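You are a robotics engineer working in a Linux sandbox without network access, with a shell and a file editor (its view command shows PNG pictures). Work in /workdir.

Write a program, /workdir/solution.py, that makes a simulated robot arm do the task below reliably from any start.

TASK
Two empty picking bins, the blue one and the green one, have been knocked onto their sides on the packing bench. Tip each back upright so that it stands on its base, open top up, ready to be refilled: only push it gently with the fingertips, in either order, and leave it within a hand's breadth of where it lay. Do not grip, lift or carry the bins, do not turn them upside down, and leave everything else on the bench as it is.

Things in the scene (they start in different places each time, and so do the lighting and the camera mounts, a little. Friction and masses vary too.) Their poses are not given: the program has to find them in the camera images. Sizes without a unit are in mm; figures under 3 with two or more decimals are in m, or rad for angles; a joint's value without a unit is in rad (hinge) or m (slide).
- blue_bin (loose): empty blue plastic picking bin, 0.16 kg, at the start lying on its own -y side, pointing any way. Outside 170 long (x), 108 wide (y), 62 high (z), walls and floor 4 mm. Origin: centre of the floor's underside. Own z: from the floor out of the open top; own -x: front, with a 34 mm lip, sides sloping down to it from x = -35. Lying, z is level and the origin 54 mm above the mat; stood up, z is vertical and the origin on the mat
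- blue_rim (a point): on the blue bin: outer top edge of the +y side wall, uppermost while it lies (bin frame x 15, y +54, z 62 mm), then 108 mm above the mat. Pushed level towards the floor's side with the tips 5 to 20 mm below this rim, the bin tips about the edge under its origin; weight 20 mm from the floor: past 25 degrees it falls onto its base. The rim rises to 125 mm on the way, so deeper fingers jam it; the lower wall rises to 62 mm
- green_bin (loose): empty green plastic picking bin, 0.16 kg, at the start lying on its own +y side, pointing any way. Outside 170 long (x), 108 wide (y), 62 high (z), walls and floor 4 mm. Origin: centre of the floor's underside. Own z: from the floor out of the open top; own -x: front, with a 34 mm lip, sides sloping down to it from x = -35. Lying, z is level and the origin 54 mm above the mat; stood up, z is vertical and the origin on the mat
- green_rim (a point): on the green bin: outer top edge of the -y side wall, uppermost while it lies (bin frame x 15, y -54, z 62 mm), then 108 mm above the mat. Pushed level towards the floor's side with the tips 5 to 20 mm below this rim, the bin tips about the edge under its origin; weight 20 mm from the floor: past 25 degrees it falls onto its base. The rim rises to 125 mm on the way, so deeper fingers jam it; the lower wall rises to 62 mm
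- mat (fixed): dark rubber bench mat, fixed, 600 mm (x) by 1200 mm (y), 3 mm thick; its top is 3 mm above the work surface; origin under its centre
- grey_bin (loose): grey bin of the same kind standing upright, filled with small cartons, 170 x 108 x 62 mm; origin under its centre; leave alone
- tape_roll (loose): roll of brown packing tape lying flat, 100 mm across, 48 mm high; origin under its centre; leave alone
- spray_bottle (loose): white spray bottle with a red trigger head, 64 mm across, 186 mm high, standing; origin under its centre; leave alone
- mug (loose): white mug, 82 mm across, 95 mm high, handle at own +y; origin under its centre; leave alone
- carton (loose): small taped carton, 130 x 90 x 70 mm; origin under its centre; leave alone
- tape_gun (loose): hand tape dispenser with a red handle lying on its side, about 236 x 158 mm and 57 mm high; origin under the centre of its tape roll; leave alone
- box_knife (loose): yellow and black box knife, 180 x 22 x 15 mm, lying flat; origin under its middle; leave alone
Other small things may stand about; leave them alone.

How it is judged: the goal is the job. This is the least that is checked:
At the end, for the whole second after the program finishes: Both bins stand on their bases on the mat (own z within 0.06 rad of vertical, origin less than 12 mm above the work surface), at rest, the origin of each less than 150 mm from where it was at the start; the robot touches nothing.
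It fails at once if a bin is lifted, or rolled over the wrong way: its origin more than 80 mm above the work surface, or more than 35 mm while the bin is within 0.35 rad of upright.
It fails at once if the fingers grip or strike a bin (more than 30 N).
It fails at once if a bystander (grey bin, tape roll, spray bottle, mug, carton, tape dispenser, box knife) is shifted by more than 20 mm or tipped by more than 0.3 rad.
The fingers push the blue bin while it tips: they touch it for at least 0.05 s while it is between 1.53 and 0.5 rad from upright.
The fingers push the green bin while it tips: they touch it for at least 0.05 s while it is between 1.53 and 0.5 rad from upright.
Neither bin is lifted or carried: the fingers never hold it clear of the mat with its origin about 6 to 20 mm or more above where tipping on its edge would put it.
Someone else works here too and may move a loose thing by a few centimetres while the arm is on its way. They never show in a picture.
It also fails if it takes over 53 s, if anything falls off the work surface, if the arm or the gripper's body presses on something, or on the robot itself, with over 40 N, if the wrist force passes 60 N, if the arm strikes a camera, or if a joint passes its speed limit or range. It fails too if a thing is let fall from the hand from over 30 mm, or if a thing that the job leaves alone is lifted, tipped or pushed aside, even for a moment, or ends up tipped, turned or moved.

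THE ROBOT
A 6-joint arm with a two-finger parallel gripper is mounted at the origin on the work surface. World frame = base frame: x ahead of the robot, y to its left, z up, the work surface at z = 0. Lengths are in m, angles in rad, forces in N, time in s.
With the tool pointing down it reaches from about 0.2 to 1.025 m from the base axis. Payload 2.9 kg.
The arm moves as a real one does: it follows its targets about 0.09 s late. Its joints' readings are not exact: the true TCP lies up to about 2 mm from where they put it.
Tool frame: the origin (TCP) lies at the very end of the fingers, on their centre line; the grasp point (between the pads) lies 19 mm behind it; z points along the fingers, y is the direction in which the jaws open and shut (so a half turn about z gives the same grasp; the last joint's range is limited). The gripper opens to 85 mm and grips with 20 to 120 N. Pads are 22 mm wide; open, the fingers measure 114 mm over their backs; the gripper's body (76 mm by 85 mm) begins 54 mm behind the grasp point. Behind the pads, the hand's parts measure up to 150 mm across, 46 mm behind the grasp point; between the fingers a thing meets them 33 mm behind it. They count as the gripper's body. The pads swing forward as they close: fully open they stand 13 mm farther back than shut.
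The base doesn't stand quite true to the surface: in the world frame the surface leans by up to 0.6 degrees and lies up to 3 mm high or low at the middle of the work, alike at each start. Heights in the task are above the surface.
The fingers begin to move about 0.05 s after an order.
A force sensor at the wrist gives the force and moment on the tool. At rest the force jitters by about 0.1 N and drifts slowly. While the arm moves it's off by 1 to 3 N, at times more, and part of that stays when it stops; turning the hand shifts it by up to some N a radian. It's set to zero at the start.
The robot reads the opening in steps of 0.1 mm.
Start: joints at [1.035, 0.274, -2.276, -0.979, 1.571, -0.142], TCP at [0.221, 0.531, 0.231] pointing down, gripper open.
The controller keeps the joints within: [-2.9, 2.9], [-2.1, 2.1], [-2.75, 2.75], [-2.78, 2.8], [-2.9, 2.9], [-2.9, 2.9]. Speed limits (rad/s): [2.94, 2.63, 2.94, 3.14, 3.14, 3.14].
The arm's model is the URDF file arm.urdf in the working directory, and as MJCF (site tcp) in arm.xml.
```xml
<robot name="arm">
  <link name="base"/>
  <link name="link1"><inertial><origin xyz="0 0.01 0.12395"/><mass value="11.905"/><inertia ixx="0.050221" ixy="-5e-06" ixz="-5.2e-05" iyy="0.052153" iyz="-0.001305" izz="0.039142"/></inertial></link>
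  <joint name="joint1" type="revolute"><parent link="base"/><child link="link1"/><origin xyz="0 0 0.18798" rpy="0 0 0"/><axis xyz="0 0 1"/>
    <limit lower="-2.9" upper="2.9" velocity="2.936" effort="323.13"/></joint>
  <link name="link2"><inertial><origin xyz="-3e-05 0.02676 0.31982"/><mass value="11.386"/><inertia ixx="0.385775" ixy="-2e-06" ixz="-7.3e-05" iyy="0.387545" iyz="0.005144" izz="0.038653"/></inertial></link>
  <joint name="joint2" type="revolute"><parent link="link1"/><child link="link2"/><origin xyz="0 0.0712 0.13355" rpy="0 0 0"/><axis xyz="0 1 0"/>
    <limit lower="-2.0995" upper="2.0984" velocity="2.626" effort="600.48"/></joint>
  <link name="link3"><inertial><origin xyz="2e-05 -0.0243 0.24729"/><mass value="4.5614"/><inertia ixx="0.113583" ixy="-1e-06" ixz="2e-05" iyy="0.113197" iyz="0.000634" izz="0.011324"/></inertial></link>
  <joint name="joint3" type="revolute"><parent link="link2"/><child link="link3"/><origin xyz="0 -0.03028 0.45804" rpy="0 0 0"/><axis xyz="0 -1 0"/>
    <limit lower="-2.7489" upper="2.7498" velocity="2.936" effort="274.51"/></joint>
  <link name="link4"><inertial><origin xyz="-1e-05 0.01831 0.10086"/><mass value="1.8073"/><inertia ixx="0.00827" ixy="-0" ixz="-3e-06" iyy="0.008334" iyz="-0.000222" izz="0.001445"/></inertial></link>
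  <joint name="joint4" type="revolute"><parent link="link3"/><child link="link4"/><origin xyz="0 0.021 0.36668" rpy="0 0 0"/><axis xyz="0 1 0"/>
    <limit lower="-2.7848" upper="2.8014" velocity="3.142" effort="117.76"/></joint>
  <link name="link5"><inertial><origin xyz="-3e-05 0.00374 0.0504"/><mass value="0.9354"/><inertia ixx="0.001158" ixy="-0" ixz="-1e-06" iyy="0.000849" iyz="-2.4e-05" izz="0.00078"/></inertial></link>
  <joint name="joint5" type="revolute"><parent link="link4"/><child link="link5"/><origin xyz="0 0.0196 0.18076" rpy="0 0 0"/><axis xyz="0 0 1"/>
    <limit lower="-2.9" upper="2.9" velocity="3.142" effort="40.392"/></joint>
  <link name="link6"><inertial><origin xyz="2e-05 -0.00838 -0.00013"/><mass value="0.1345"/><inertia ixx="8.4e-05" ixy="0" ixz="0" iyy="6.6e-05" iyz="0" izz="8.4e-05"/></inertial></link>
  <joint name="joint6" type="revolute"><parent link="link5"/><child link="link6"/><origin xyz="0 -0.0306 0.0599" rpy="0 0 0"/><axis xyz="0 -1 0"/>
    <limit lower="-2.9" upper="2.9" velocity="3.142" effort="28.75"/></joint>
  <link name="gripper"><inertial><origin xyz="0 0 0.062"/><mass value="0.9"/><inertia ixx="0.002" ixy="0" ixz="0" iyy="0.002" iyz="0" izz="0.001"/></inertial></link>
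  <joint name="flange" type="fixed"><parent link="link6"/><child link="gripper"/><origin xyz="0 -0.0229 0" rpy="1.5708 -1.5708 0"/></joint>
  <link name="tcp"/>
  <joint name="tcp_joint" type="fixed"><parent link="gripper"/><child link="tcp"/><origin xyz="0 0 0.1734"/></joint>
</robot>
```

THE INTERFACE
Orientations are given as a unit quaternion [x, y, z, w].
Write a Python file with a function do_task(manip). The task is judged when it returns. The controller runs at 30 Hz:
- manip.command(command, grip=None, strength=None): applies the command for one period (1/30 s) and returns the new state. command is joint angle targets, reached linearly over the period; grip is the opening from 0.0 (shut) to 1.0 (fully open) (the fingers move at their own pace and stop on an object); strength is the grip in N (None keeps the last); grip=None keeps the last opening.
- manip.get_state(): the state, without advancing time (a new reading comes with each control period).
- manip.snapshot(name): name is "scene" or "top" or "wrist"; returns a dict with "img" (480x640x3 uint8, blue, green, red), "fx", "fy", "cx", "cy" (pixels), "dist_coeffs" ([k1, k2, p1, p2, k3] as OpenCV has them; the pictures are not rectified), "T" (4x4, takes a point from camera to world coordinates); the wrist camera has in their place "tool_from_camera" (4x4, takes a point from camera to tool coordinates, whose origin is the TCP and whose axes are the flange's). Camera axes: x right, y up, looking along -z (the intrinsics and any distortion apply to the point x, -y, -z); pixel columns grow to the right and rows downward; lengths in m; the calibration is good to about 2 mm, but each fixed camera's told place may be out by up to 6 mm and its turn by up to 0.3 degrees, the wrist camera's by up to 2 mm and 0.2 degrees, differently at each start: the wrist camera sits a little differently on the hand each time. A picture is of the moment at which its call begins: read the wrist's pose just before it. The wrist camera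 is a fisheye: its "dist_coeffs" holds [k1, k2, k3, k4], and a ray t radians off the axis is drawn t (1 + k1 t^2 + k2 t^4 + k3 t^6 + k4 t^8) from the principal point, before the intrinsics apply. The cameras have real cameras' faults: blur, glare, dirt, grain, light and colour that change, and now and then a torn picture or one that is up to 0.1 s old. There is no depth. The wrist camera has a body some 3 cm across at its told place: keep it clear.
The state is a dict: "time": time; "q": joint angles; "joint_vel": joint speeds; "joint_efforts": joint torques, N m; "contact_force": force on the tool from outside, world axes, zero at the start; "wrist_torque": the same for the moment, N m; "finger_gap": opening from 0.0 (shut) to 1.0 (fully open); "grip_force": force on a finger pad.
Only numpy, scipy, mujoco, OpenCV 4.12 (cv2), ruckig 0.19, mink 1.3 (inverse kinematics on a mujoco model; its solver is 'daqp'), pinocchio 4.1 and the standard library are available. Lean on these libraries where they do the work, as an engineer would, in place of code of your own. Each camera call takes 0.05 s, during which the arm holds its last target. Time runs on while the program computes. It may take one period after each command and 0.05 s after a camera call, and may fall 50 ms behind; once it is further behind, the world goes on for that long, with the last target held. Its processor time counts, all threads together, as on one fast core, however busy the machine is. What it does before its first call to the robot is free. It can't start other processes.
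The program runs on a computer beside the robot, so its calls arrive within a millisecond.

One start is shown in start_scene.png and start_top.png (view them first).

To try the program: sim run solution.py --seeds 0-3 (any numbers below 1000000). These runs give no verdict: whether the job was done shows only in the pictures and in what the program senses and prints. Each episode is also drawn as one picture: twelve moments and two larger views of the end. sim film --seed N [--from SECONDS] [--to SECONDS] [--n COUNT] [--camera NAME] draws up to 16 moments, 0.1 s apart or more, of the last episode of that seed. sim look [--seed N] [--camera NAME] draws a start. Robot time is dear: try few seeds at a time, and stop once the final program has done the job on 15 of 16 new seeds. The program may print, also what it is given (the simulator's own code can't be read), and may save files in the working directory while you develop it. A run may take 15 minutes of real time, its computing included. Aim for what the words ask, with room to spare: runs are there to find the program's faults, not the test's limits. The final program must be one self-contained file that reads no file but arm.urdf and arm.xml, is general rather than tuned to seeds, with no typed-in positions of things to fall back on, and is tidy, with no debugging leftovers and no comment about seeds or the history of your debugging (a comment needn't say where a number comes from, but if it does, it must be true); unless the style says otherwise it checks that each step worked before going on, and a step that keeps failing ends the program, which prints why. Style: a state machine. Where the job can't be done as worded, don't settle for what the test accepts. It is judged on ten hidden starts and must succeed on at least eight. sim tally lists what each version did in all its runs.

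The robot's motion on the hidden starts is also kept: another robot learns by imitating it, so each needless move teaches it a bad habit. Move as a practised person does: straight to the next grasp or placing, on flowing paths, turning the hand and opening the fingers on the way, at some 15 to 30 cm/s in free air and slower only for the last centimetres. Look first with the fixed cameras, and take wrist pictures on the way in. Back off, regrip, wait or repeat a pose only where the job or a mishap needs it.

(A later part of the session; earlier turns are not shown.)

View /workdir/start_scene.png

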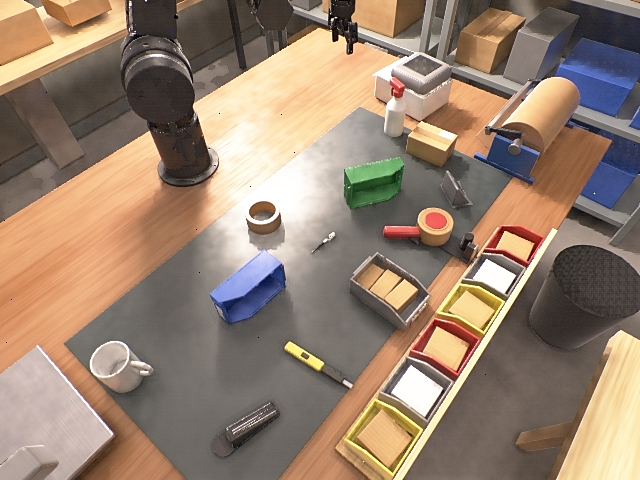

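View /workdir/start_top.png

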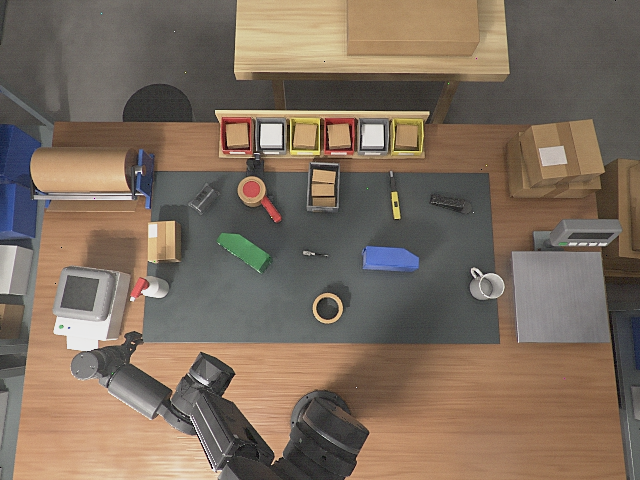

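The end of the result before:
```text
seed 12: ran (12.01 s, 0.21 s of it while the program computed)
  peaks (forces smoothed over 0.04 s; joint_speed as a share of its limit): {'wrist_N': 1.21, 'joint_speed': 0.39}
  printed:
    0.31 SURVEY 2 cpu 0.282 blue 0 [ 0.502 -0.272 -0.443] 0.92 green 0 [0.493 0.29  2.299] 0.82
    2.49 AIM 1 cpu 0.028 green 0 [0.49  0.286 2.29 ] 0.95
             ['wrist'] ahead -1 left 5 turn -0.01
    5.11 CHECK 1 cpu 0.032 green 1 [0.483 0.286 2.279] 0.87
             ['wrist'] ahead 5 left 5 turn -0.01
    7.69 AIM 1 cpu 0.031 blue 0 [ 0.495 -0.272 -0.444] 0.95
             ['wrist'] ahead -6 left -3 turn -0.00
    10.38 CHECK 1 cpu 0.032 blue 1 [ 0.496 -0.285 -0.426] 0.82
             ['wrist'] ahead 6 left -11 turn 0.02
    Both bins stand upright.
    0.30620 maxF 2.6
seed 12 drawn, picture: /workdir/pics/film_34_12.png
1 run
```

```bash
cd /workdir; sim run solution.py --seeds 100-107 | tee f1.out; cat > ends.py <<'E'
import cv2,re,sys,numpy as np
P=re.findall(r'seed (\d+) drawn, picture: (\S+)',open(sys.argv[1]).read()); T=[]
for s,p in P:
    im=cv2.imread(p); a=cv2.resize(im[675:1000,60:540],(532,360)); b=cv2.resize(im[815:1015,710:1085],(675,360),interpolation=cv2.INTER_CUBIC)
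    t=np.hstack([a,b]); cv2.putText(t,s,(540,30),0,1,(0,255,255),2); T.append(t)
cv2.imwrite('m.png',np.vstack([np.hstack(T[i:i+2]) for i in range(0,len(T),2)]))
E
python ends.py f1.out
```

View /workdir/m.png

```text
seed 100: ran (11.27 s, 0.24 s of it while the program computed)
  peaks (forces smoothed over 0.04 s; joint_speed as a share of its limit): {'wrist_N': 0.94, 'joint_speed': 0.34}
  printed:
    Both bins stand upright.
seed 101: ran (11.62 s, 0.23 s of it while the program computed)
  peaks (forces smoothed over 0.04 s; joint_speed as a share of its limit): {'wrist_N': 0.89, 'joint_speed': 0.18}
  printed:
    Both bins stand upright.
seed 102: ran (10.95 s, 0.22 s of it while the program computed)
  peaks (forces smoothed over 0.04 s; joint_speed as a share of its limit): {'wrist_N': 1.07, 'joint_speed': 0.23}; upsets: ['blue_bin was moved 26 mm at 1.4 s']
  printed:
    Both bins stand upright.
seed 103: ran (10.87 s, 0.24 s of it while the program computed)
  peaks (forces smoothed over 0.04 s; joint_speed as a share of its limit): {'wrist_N': 1.09, 'joint_speed': 0.44}; upsets: ['blue_bin was moved 18 mm at 6.0 s']
  printed:
    Both bins stand upright.
seed 104: ran (10.42 s, 0.22 s of it while the program computed)
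  peaks (forces smoothed over 0.04 s; joint_speed as a share of its limit): {'wrist_N': 1.01, 'joint_speed': 0.51}
  printed:
    Both bins stand upright.
seed 105: ran (11.69 s, 0.23 s of it while the program computed)
  peaks (forces smoothed over 0.04 s; joint_speed as a share of its limit): {'wrist_N': 1.15, 'joint_speed': 0.26}; upsets: ['blue_bin was moved 29 mm at 1.6 s']
  printed:
    Both bins stand upright.
seed 106: ran (12.18 s, 0.18 s of it while the program computed)
  peaks (forces smoothed over 0.04 s; joint_speed as a share of its limit): {'wrist_N': 1.03, 'joint_speed': 0.45}
  printed:
    Both bins stand upright.
seed 107: ran (12.14 s, 0.17 s of it while the program computed)
  peaks (forces smoothed over 0.04 s; joint_speed as a share of its limit): {'wrist_N': 1.01, 'joint_speed': 0.44}
  printed:
    Both bins stand upright.
seed 100 drawn, picture: /workdir/pics/film_42_100.png
seed 101 drawn, picture: /workdir/pics/film_42_101.png
seed 102 drawn, picture: /workdir/pics/film_42_102.png
seed 103 drawn, picture: /workdir/pics/film_42_103.png
seed 104 drawn, picture: /workdir/pics/film_42_104.png
seed 105 drawn, picture: /workdir/pics/film_42_105.png
seed 106 drawn, picture: /workdir/pics/film_42_106.png
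seed 107 drawn, picture: /workdir/pics/film_42_107.png
8 run
```

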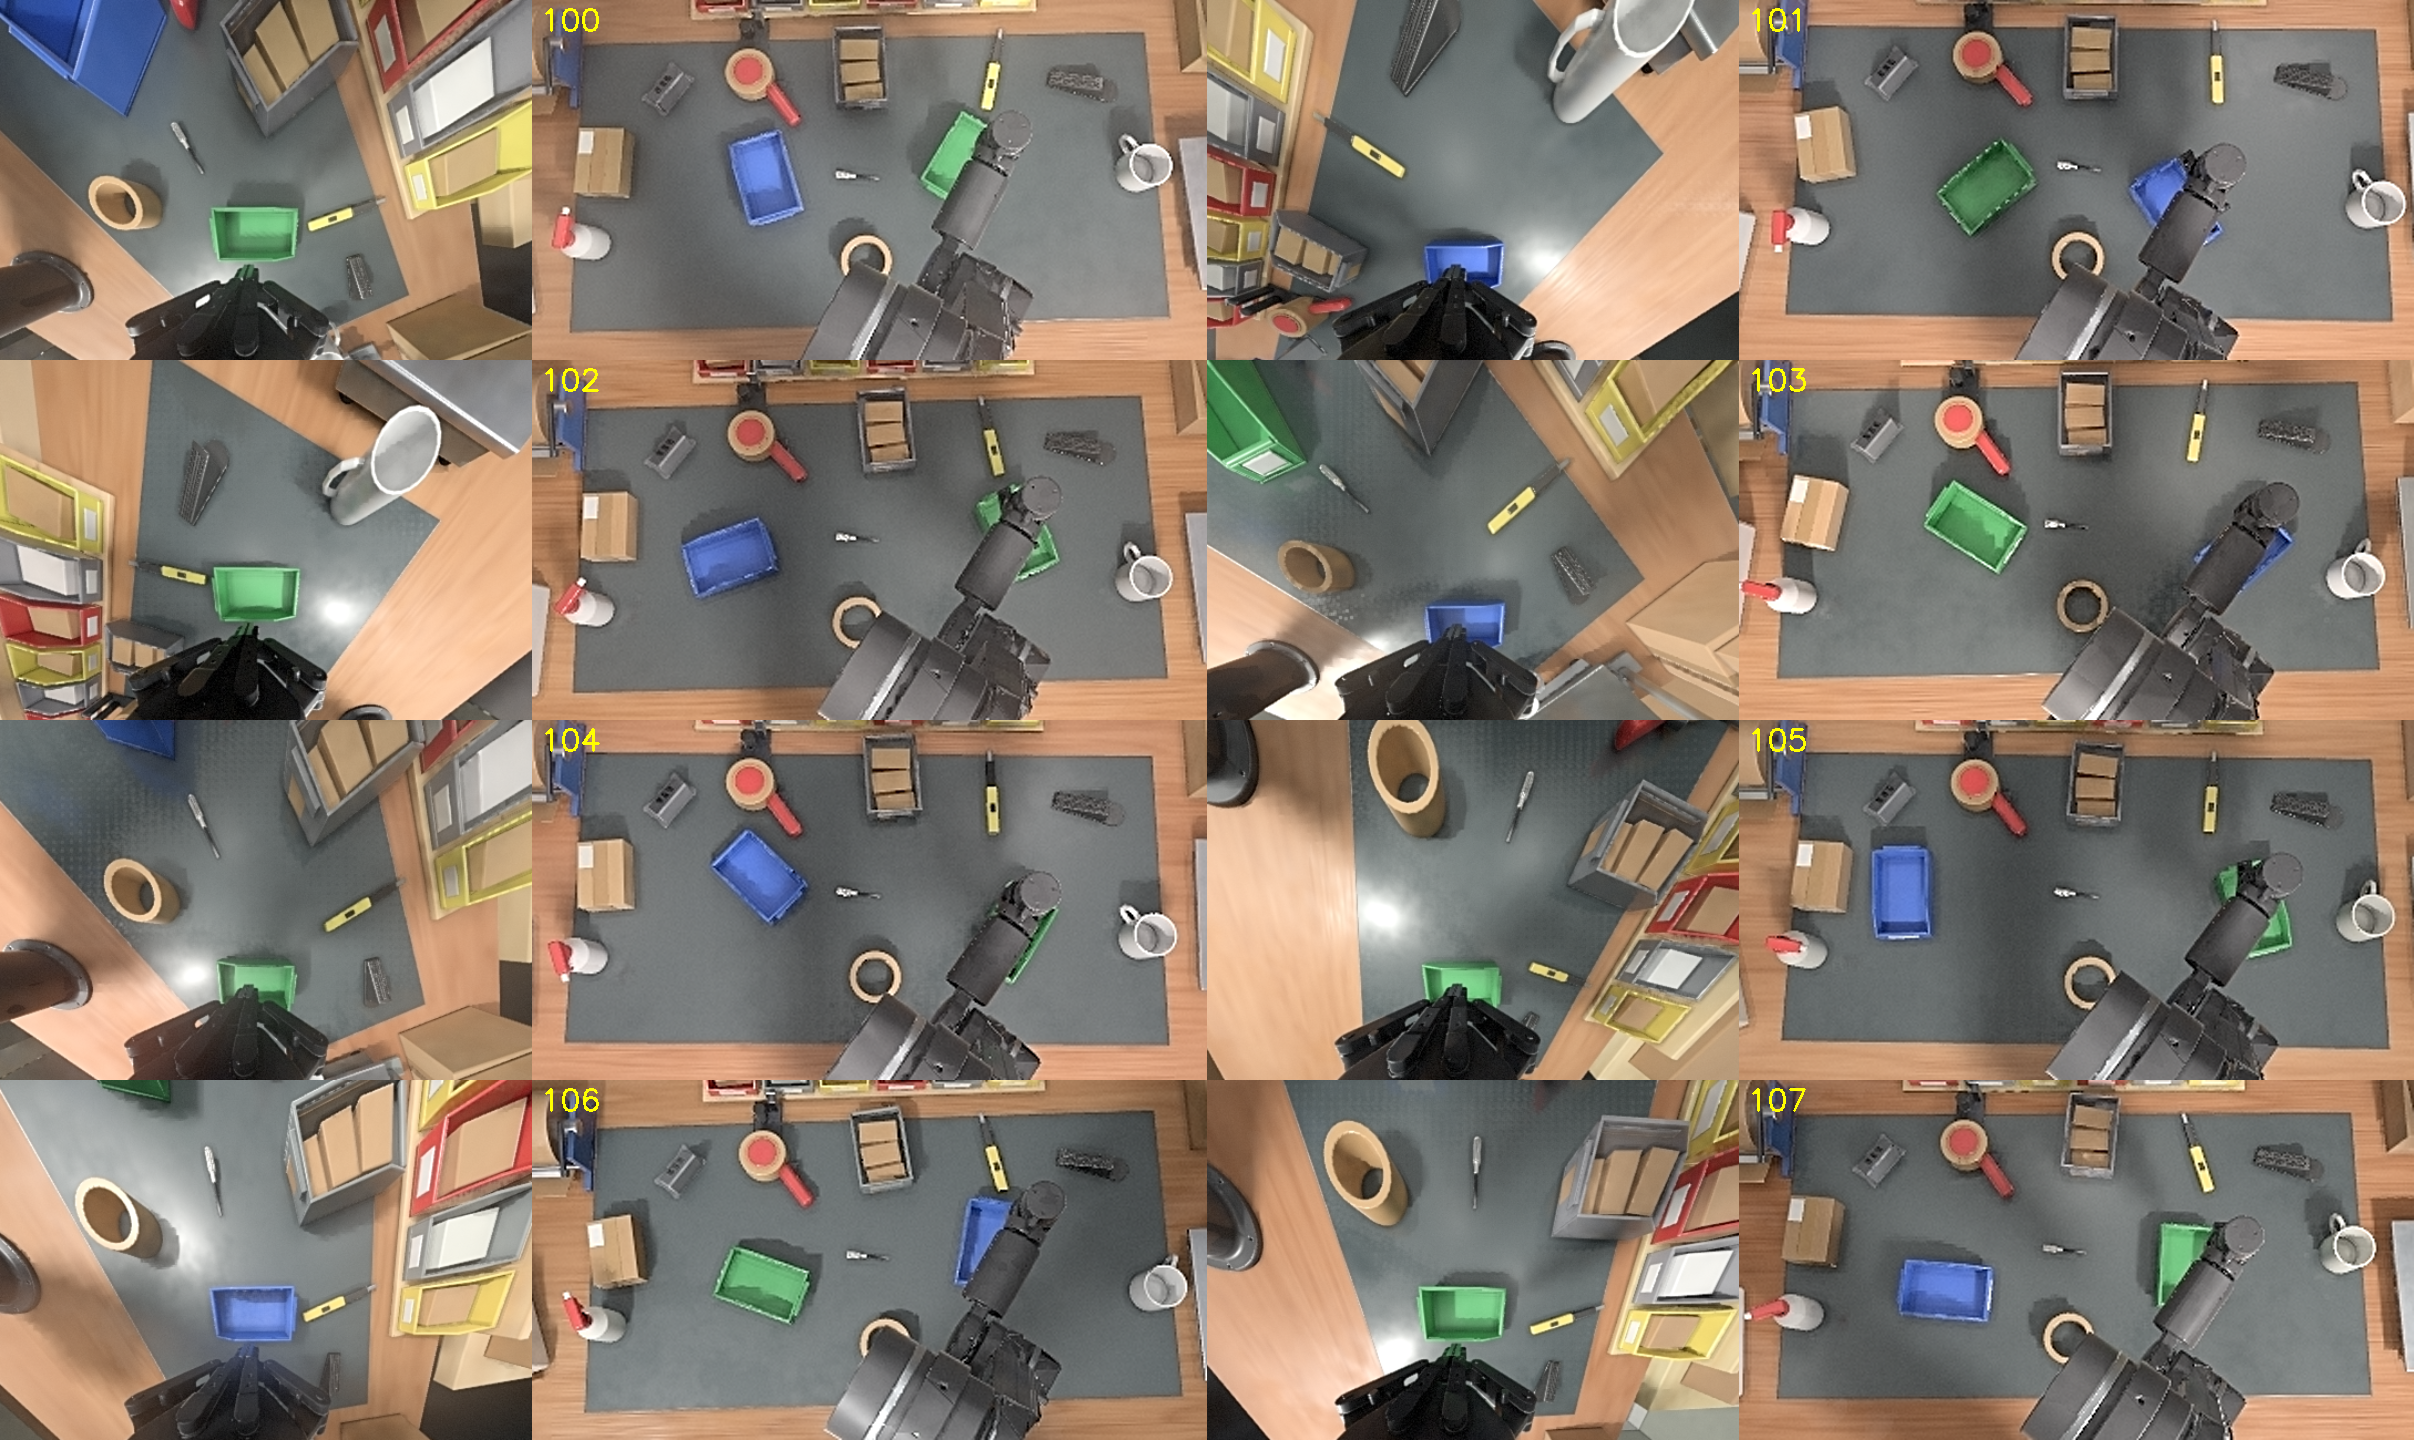

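```bash
cd /workdir; sim run solution.py --seeds 108-115 | tee f2.out | grep -v drawn; python ends.py f2.out
```

View /workdir/m.png

```text
seed 108: ran (12.01 s, 0.24 s of it while the program computed)
  peaks (forces smoothed over 0.04 s; joint_speed as a share of its limit): {'wrist_N': 1.45, 'joint_speed': 0.24}; upsets: ['blue_bin was moved 27 mm at 1.5 s']
  printed:
    Both bins stand upright.
seed 109: ran (11.4 s, 0.23 s of it while the program computed)
  peaks (forces smoothed over 0.04 s; joint_speed as a share of its limit): {'wrist_N': 0.87, 'joint_speed': 0.25}
  printed:
    Both bins stand upright.
seed 110: ran (11.2 s, 0.23 s of it while the program computed)
  peaks (forces smoothed over 0.04 s; joint_speed as a share of its limit): {'wrist_N': 1.05, 'joint_speed': 0.21}
  printed:
    Both bins stand upright.
seed 111: ran (12.14 s, 0.21 s of it while the program computed)
  peaks (forces smoothed over 0.04 s; joint_speed as a share of its limit): {'wrist_N': 1.01, 'joint_speed': 0.43}
  printed:
    Both bins stand upright.
seed 112: ran (10.87 s, 0.21 s of it while the program computed)
  peaks (forces smoothed over 0.04 s; joint_speed as a share of its limit): {'wrist_N': 0.88, 'joint_speed': 0.3}
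  printed:
    Both bins stand upright.
seed 113: ran (10.8 s, 0.23 s of it while the program computed)
  peaks (forces smoothed over 0.04 s; joint_speed as a share of its limit): {'wrist_N': 1.48, 'joint_speed': 0.28}
  printed:
    Both bins stand upright.
seed 114: ran (11.07 s, 0.24 s of it while the program computed)
  peaks (forces smoothed over 0.04 s; joint_speed as a share of its limit): {'wrist_N': 0.89, 'joint_speed': 0.27}
  printed:
    Both bins stand upright.
seed 115: ran (11.16 s, 0.19 s of it while the program computed)
  peaks (forces smoothed over 0.04 s; joint_speed as a share of its limit): {'wrist_N': 0.86, 'joint_speed': 0.17}
  printed:
    Both bins stand upright.
8 run
```

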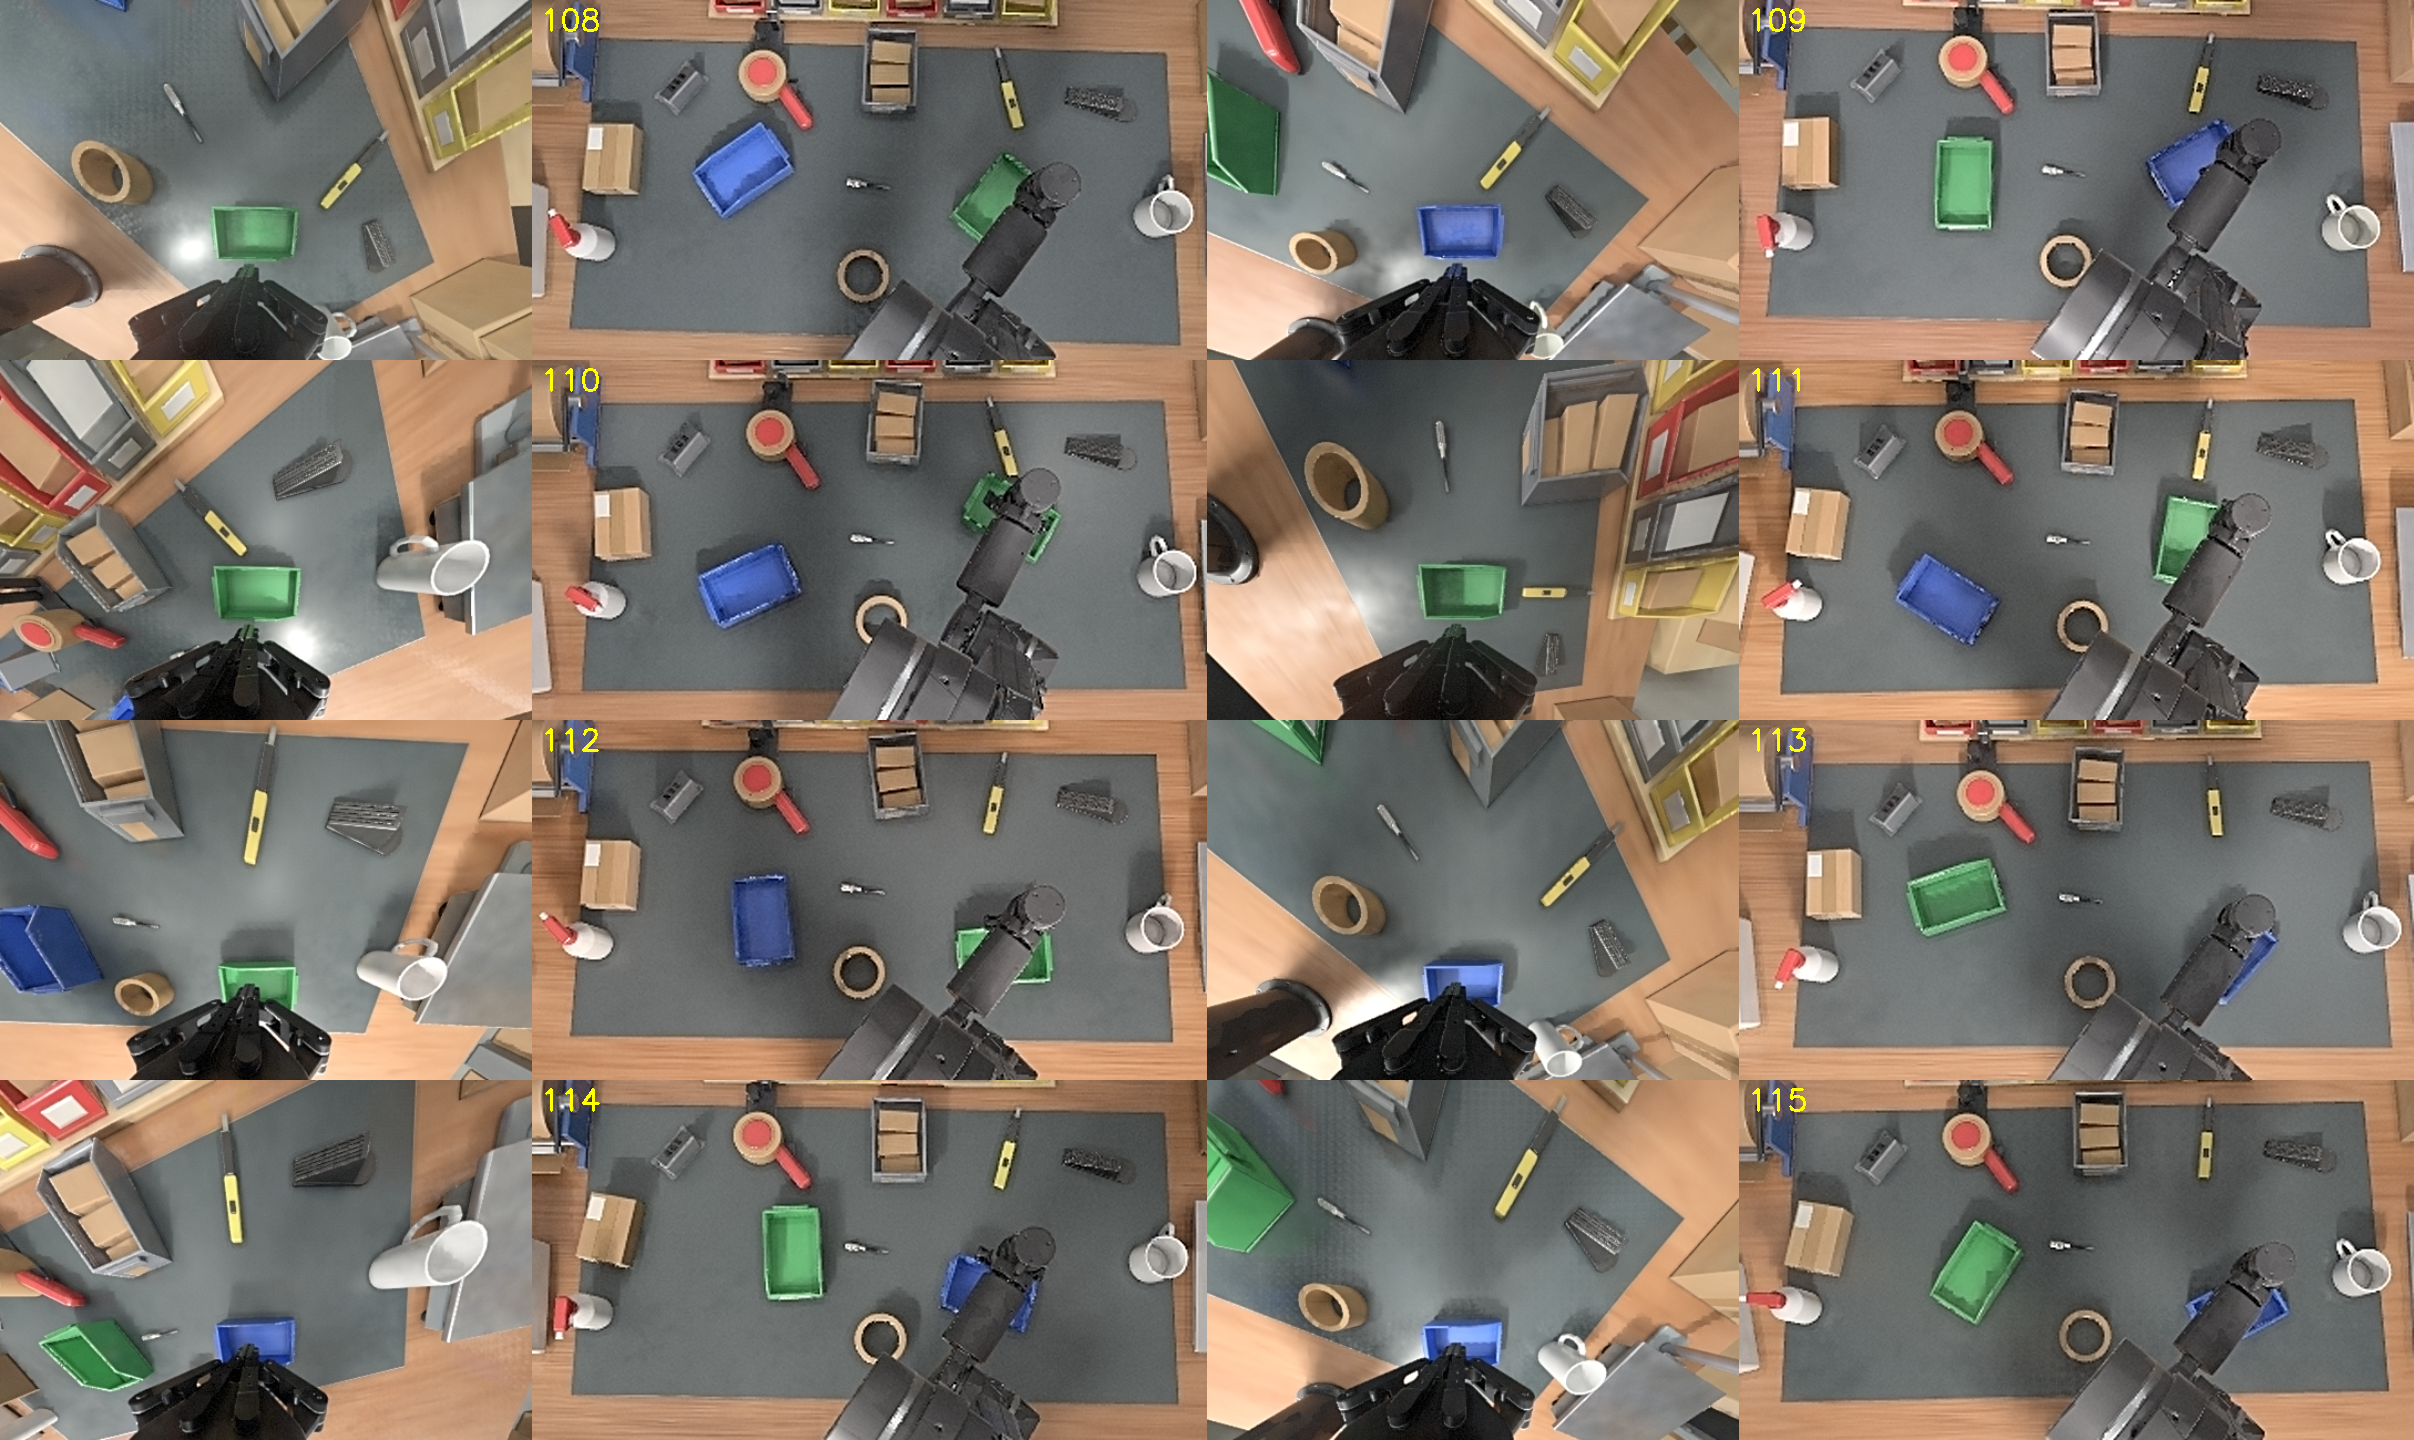

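```bash
cd /workdir; p=$(sim film --seed 110 --from 7.6 --to 10 --n 12 --camera wrist | awk '{print $2}'); cp $p m.png; mkdir -p dev; mv t?.py t?.out f?.out vis.py ov.py frc.py je.py traj.py ends.py crops.py probe.py hook.py fault.py dev.py devf.py o.png data dev/; sim tally | tail -30; grep -niE 'seed|debug|pickle|open\(' solution.py; python - <<'E'
import re
s=open('solution.py').read()
print([n for n in re.findall(r'^([A-Z_]+) =',s,re.M)+re.findall(r'^def (\w+)',s,re.M) if len(re.findall(r'\b'+n+r'\b',s))<2], s.count('\n'))
E
```

View /workdir/m.png

```text
version 1, probe.py: 9 runs, on seeds 0-7,12; peak wrist force 0 N, highest fall 0 mm, largest shift of a thing to be left alone 0 mm
version 2, dev.py: 2 runs, on seeds 0-1; peak wrist force 2 N, highest fall 15 mm, largest shift of a thing to be left alone 0 mm
version 3, dev.py: 6 runs, on seeds 2-7; peak wrist force 5 N, highest fall 16 mm, largest shift of a thing to be left alone 1 mm
version 4, dev.py: 4 runs, on seeds 2-5; peak wrist force 1 N, highest fall 16 mm, largest shift of a thing to be left alone 0 mm
version 5, devf.py: 2 runs, on seeds 8-9; peak wrist force 2 N, highest fall 14 mm, largest shift of a thing to be left alone 0 mm
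version 6, devf.py: 1 runs, on seeds 9; peak wrist force 0 N, highest fall 0 mm, largest shift of a thing to be left alone 0 mm
version 7, dev.py: 4 runs, on seeds 10-13; peak wrist force 0 N, highest fall 0 mm, largest shift of a thing to be left alone 0 mm
version 8, devf.py: 1 runs, on seeds 9; peak wrist force 2 N, highest fall 15 mm, largest shift of a thing to be left alone 0 mm
version 9, dev.py: 4 runs, on seeds 10-13; peak wrist force 1 N, highest fall 16 mm, largest shift of a thing to be left alone 0 mm
version 10, dev.py: 1 runs, on seeds 12; peak wrist force 1 N, highest fall 14 mm, largest shift of a thing to be left alone 0 mm
version 11, solution.py as it stands: 16 runs, on seeds 100-115; peak wrist force 2 N, highest fall 16 mm, largest shift of a thing to be left alone 0 mm
['do_task'] 633
```

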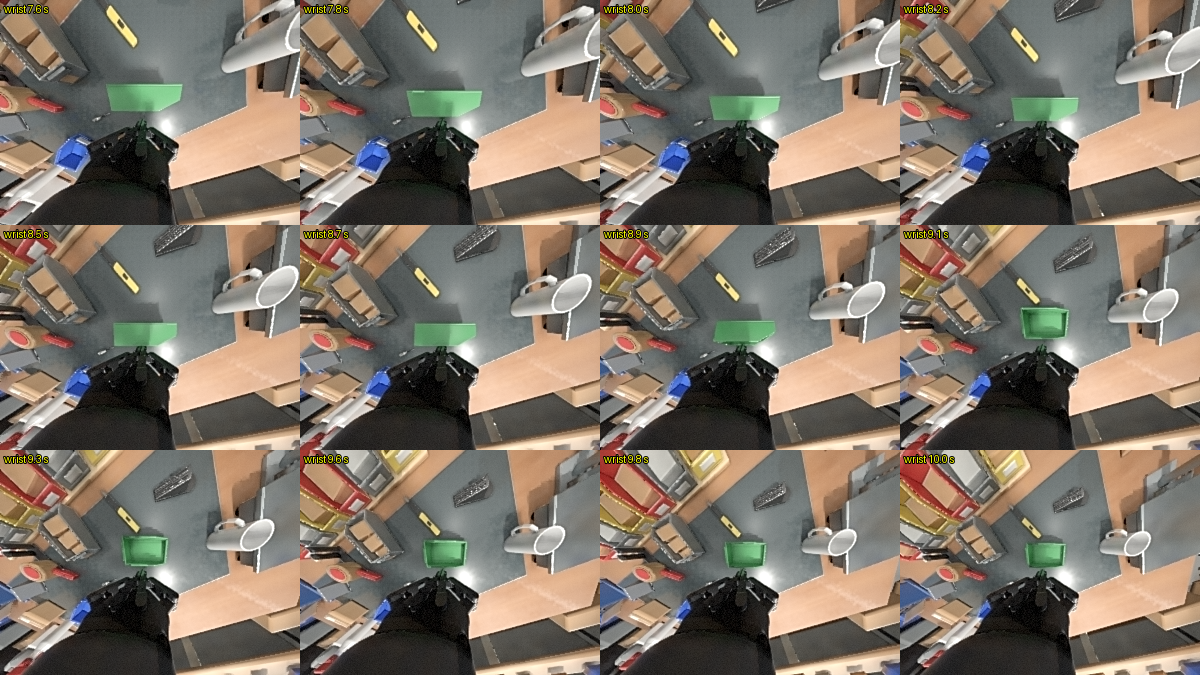

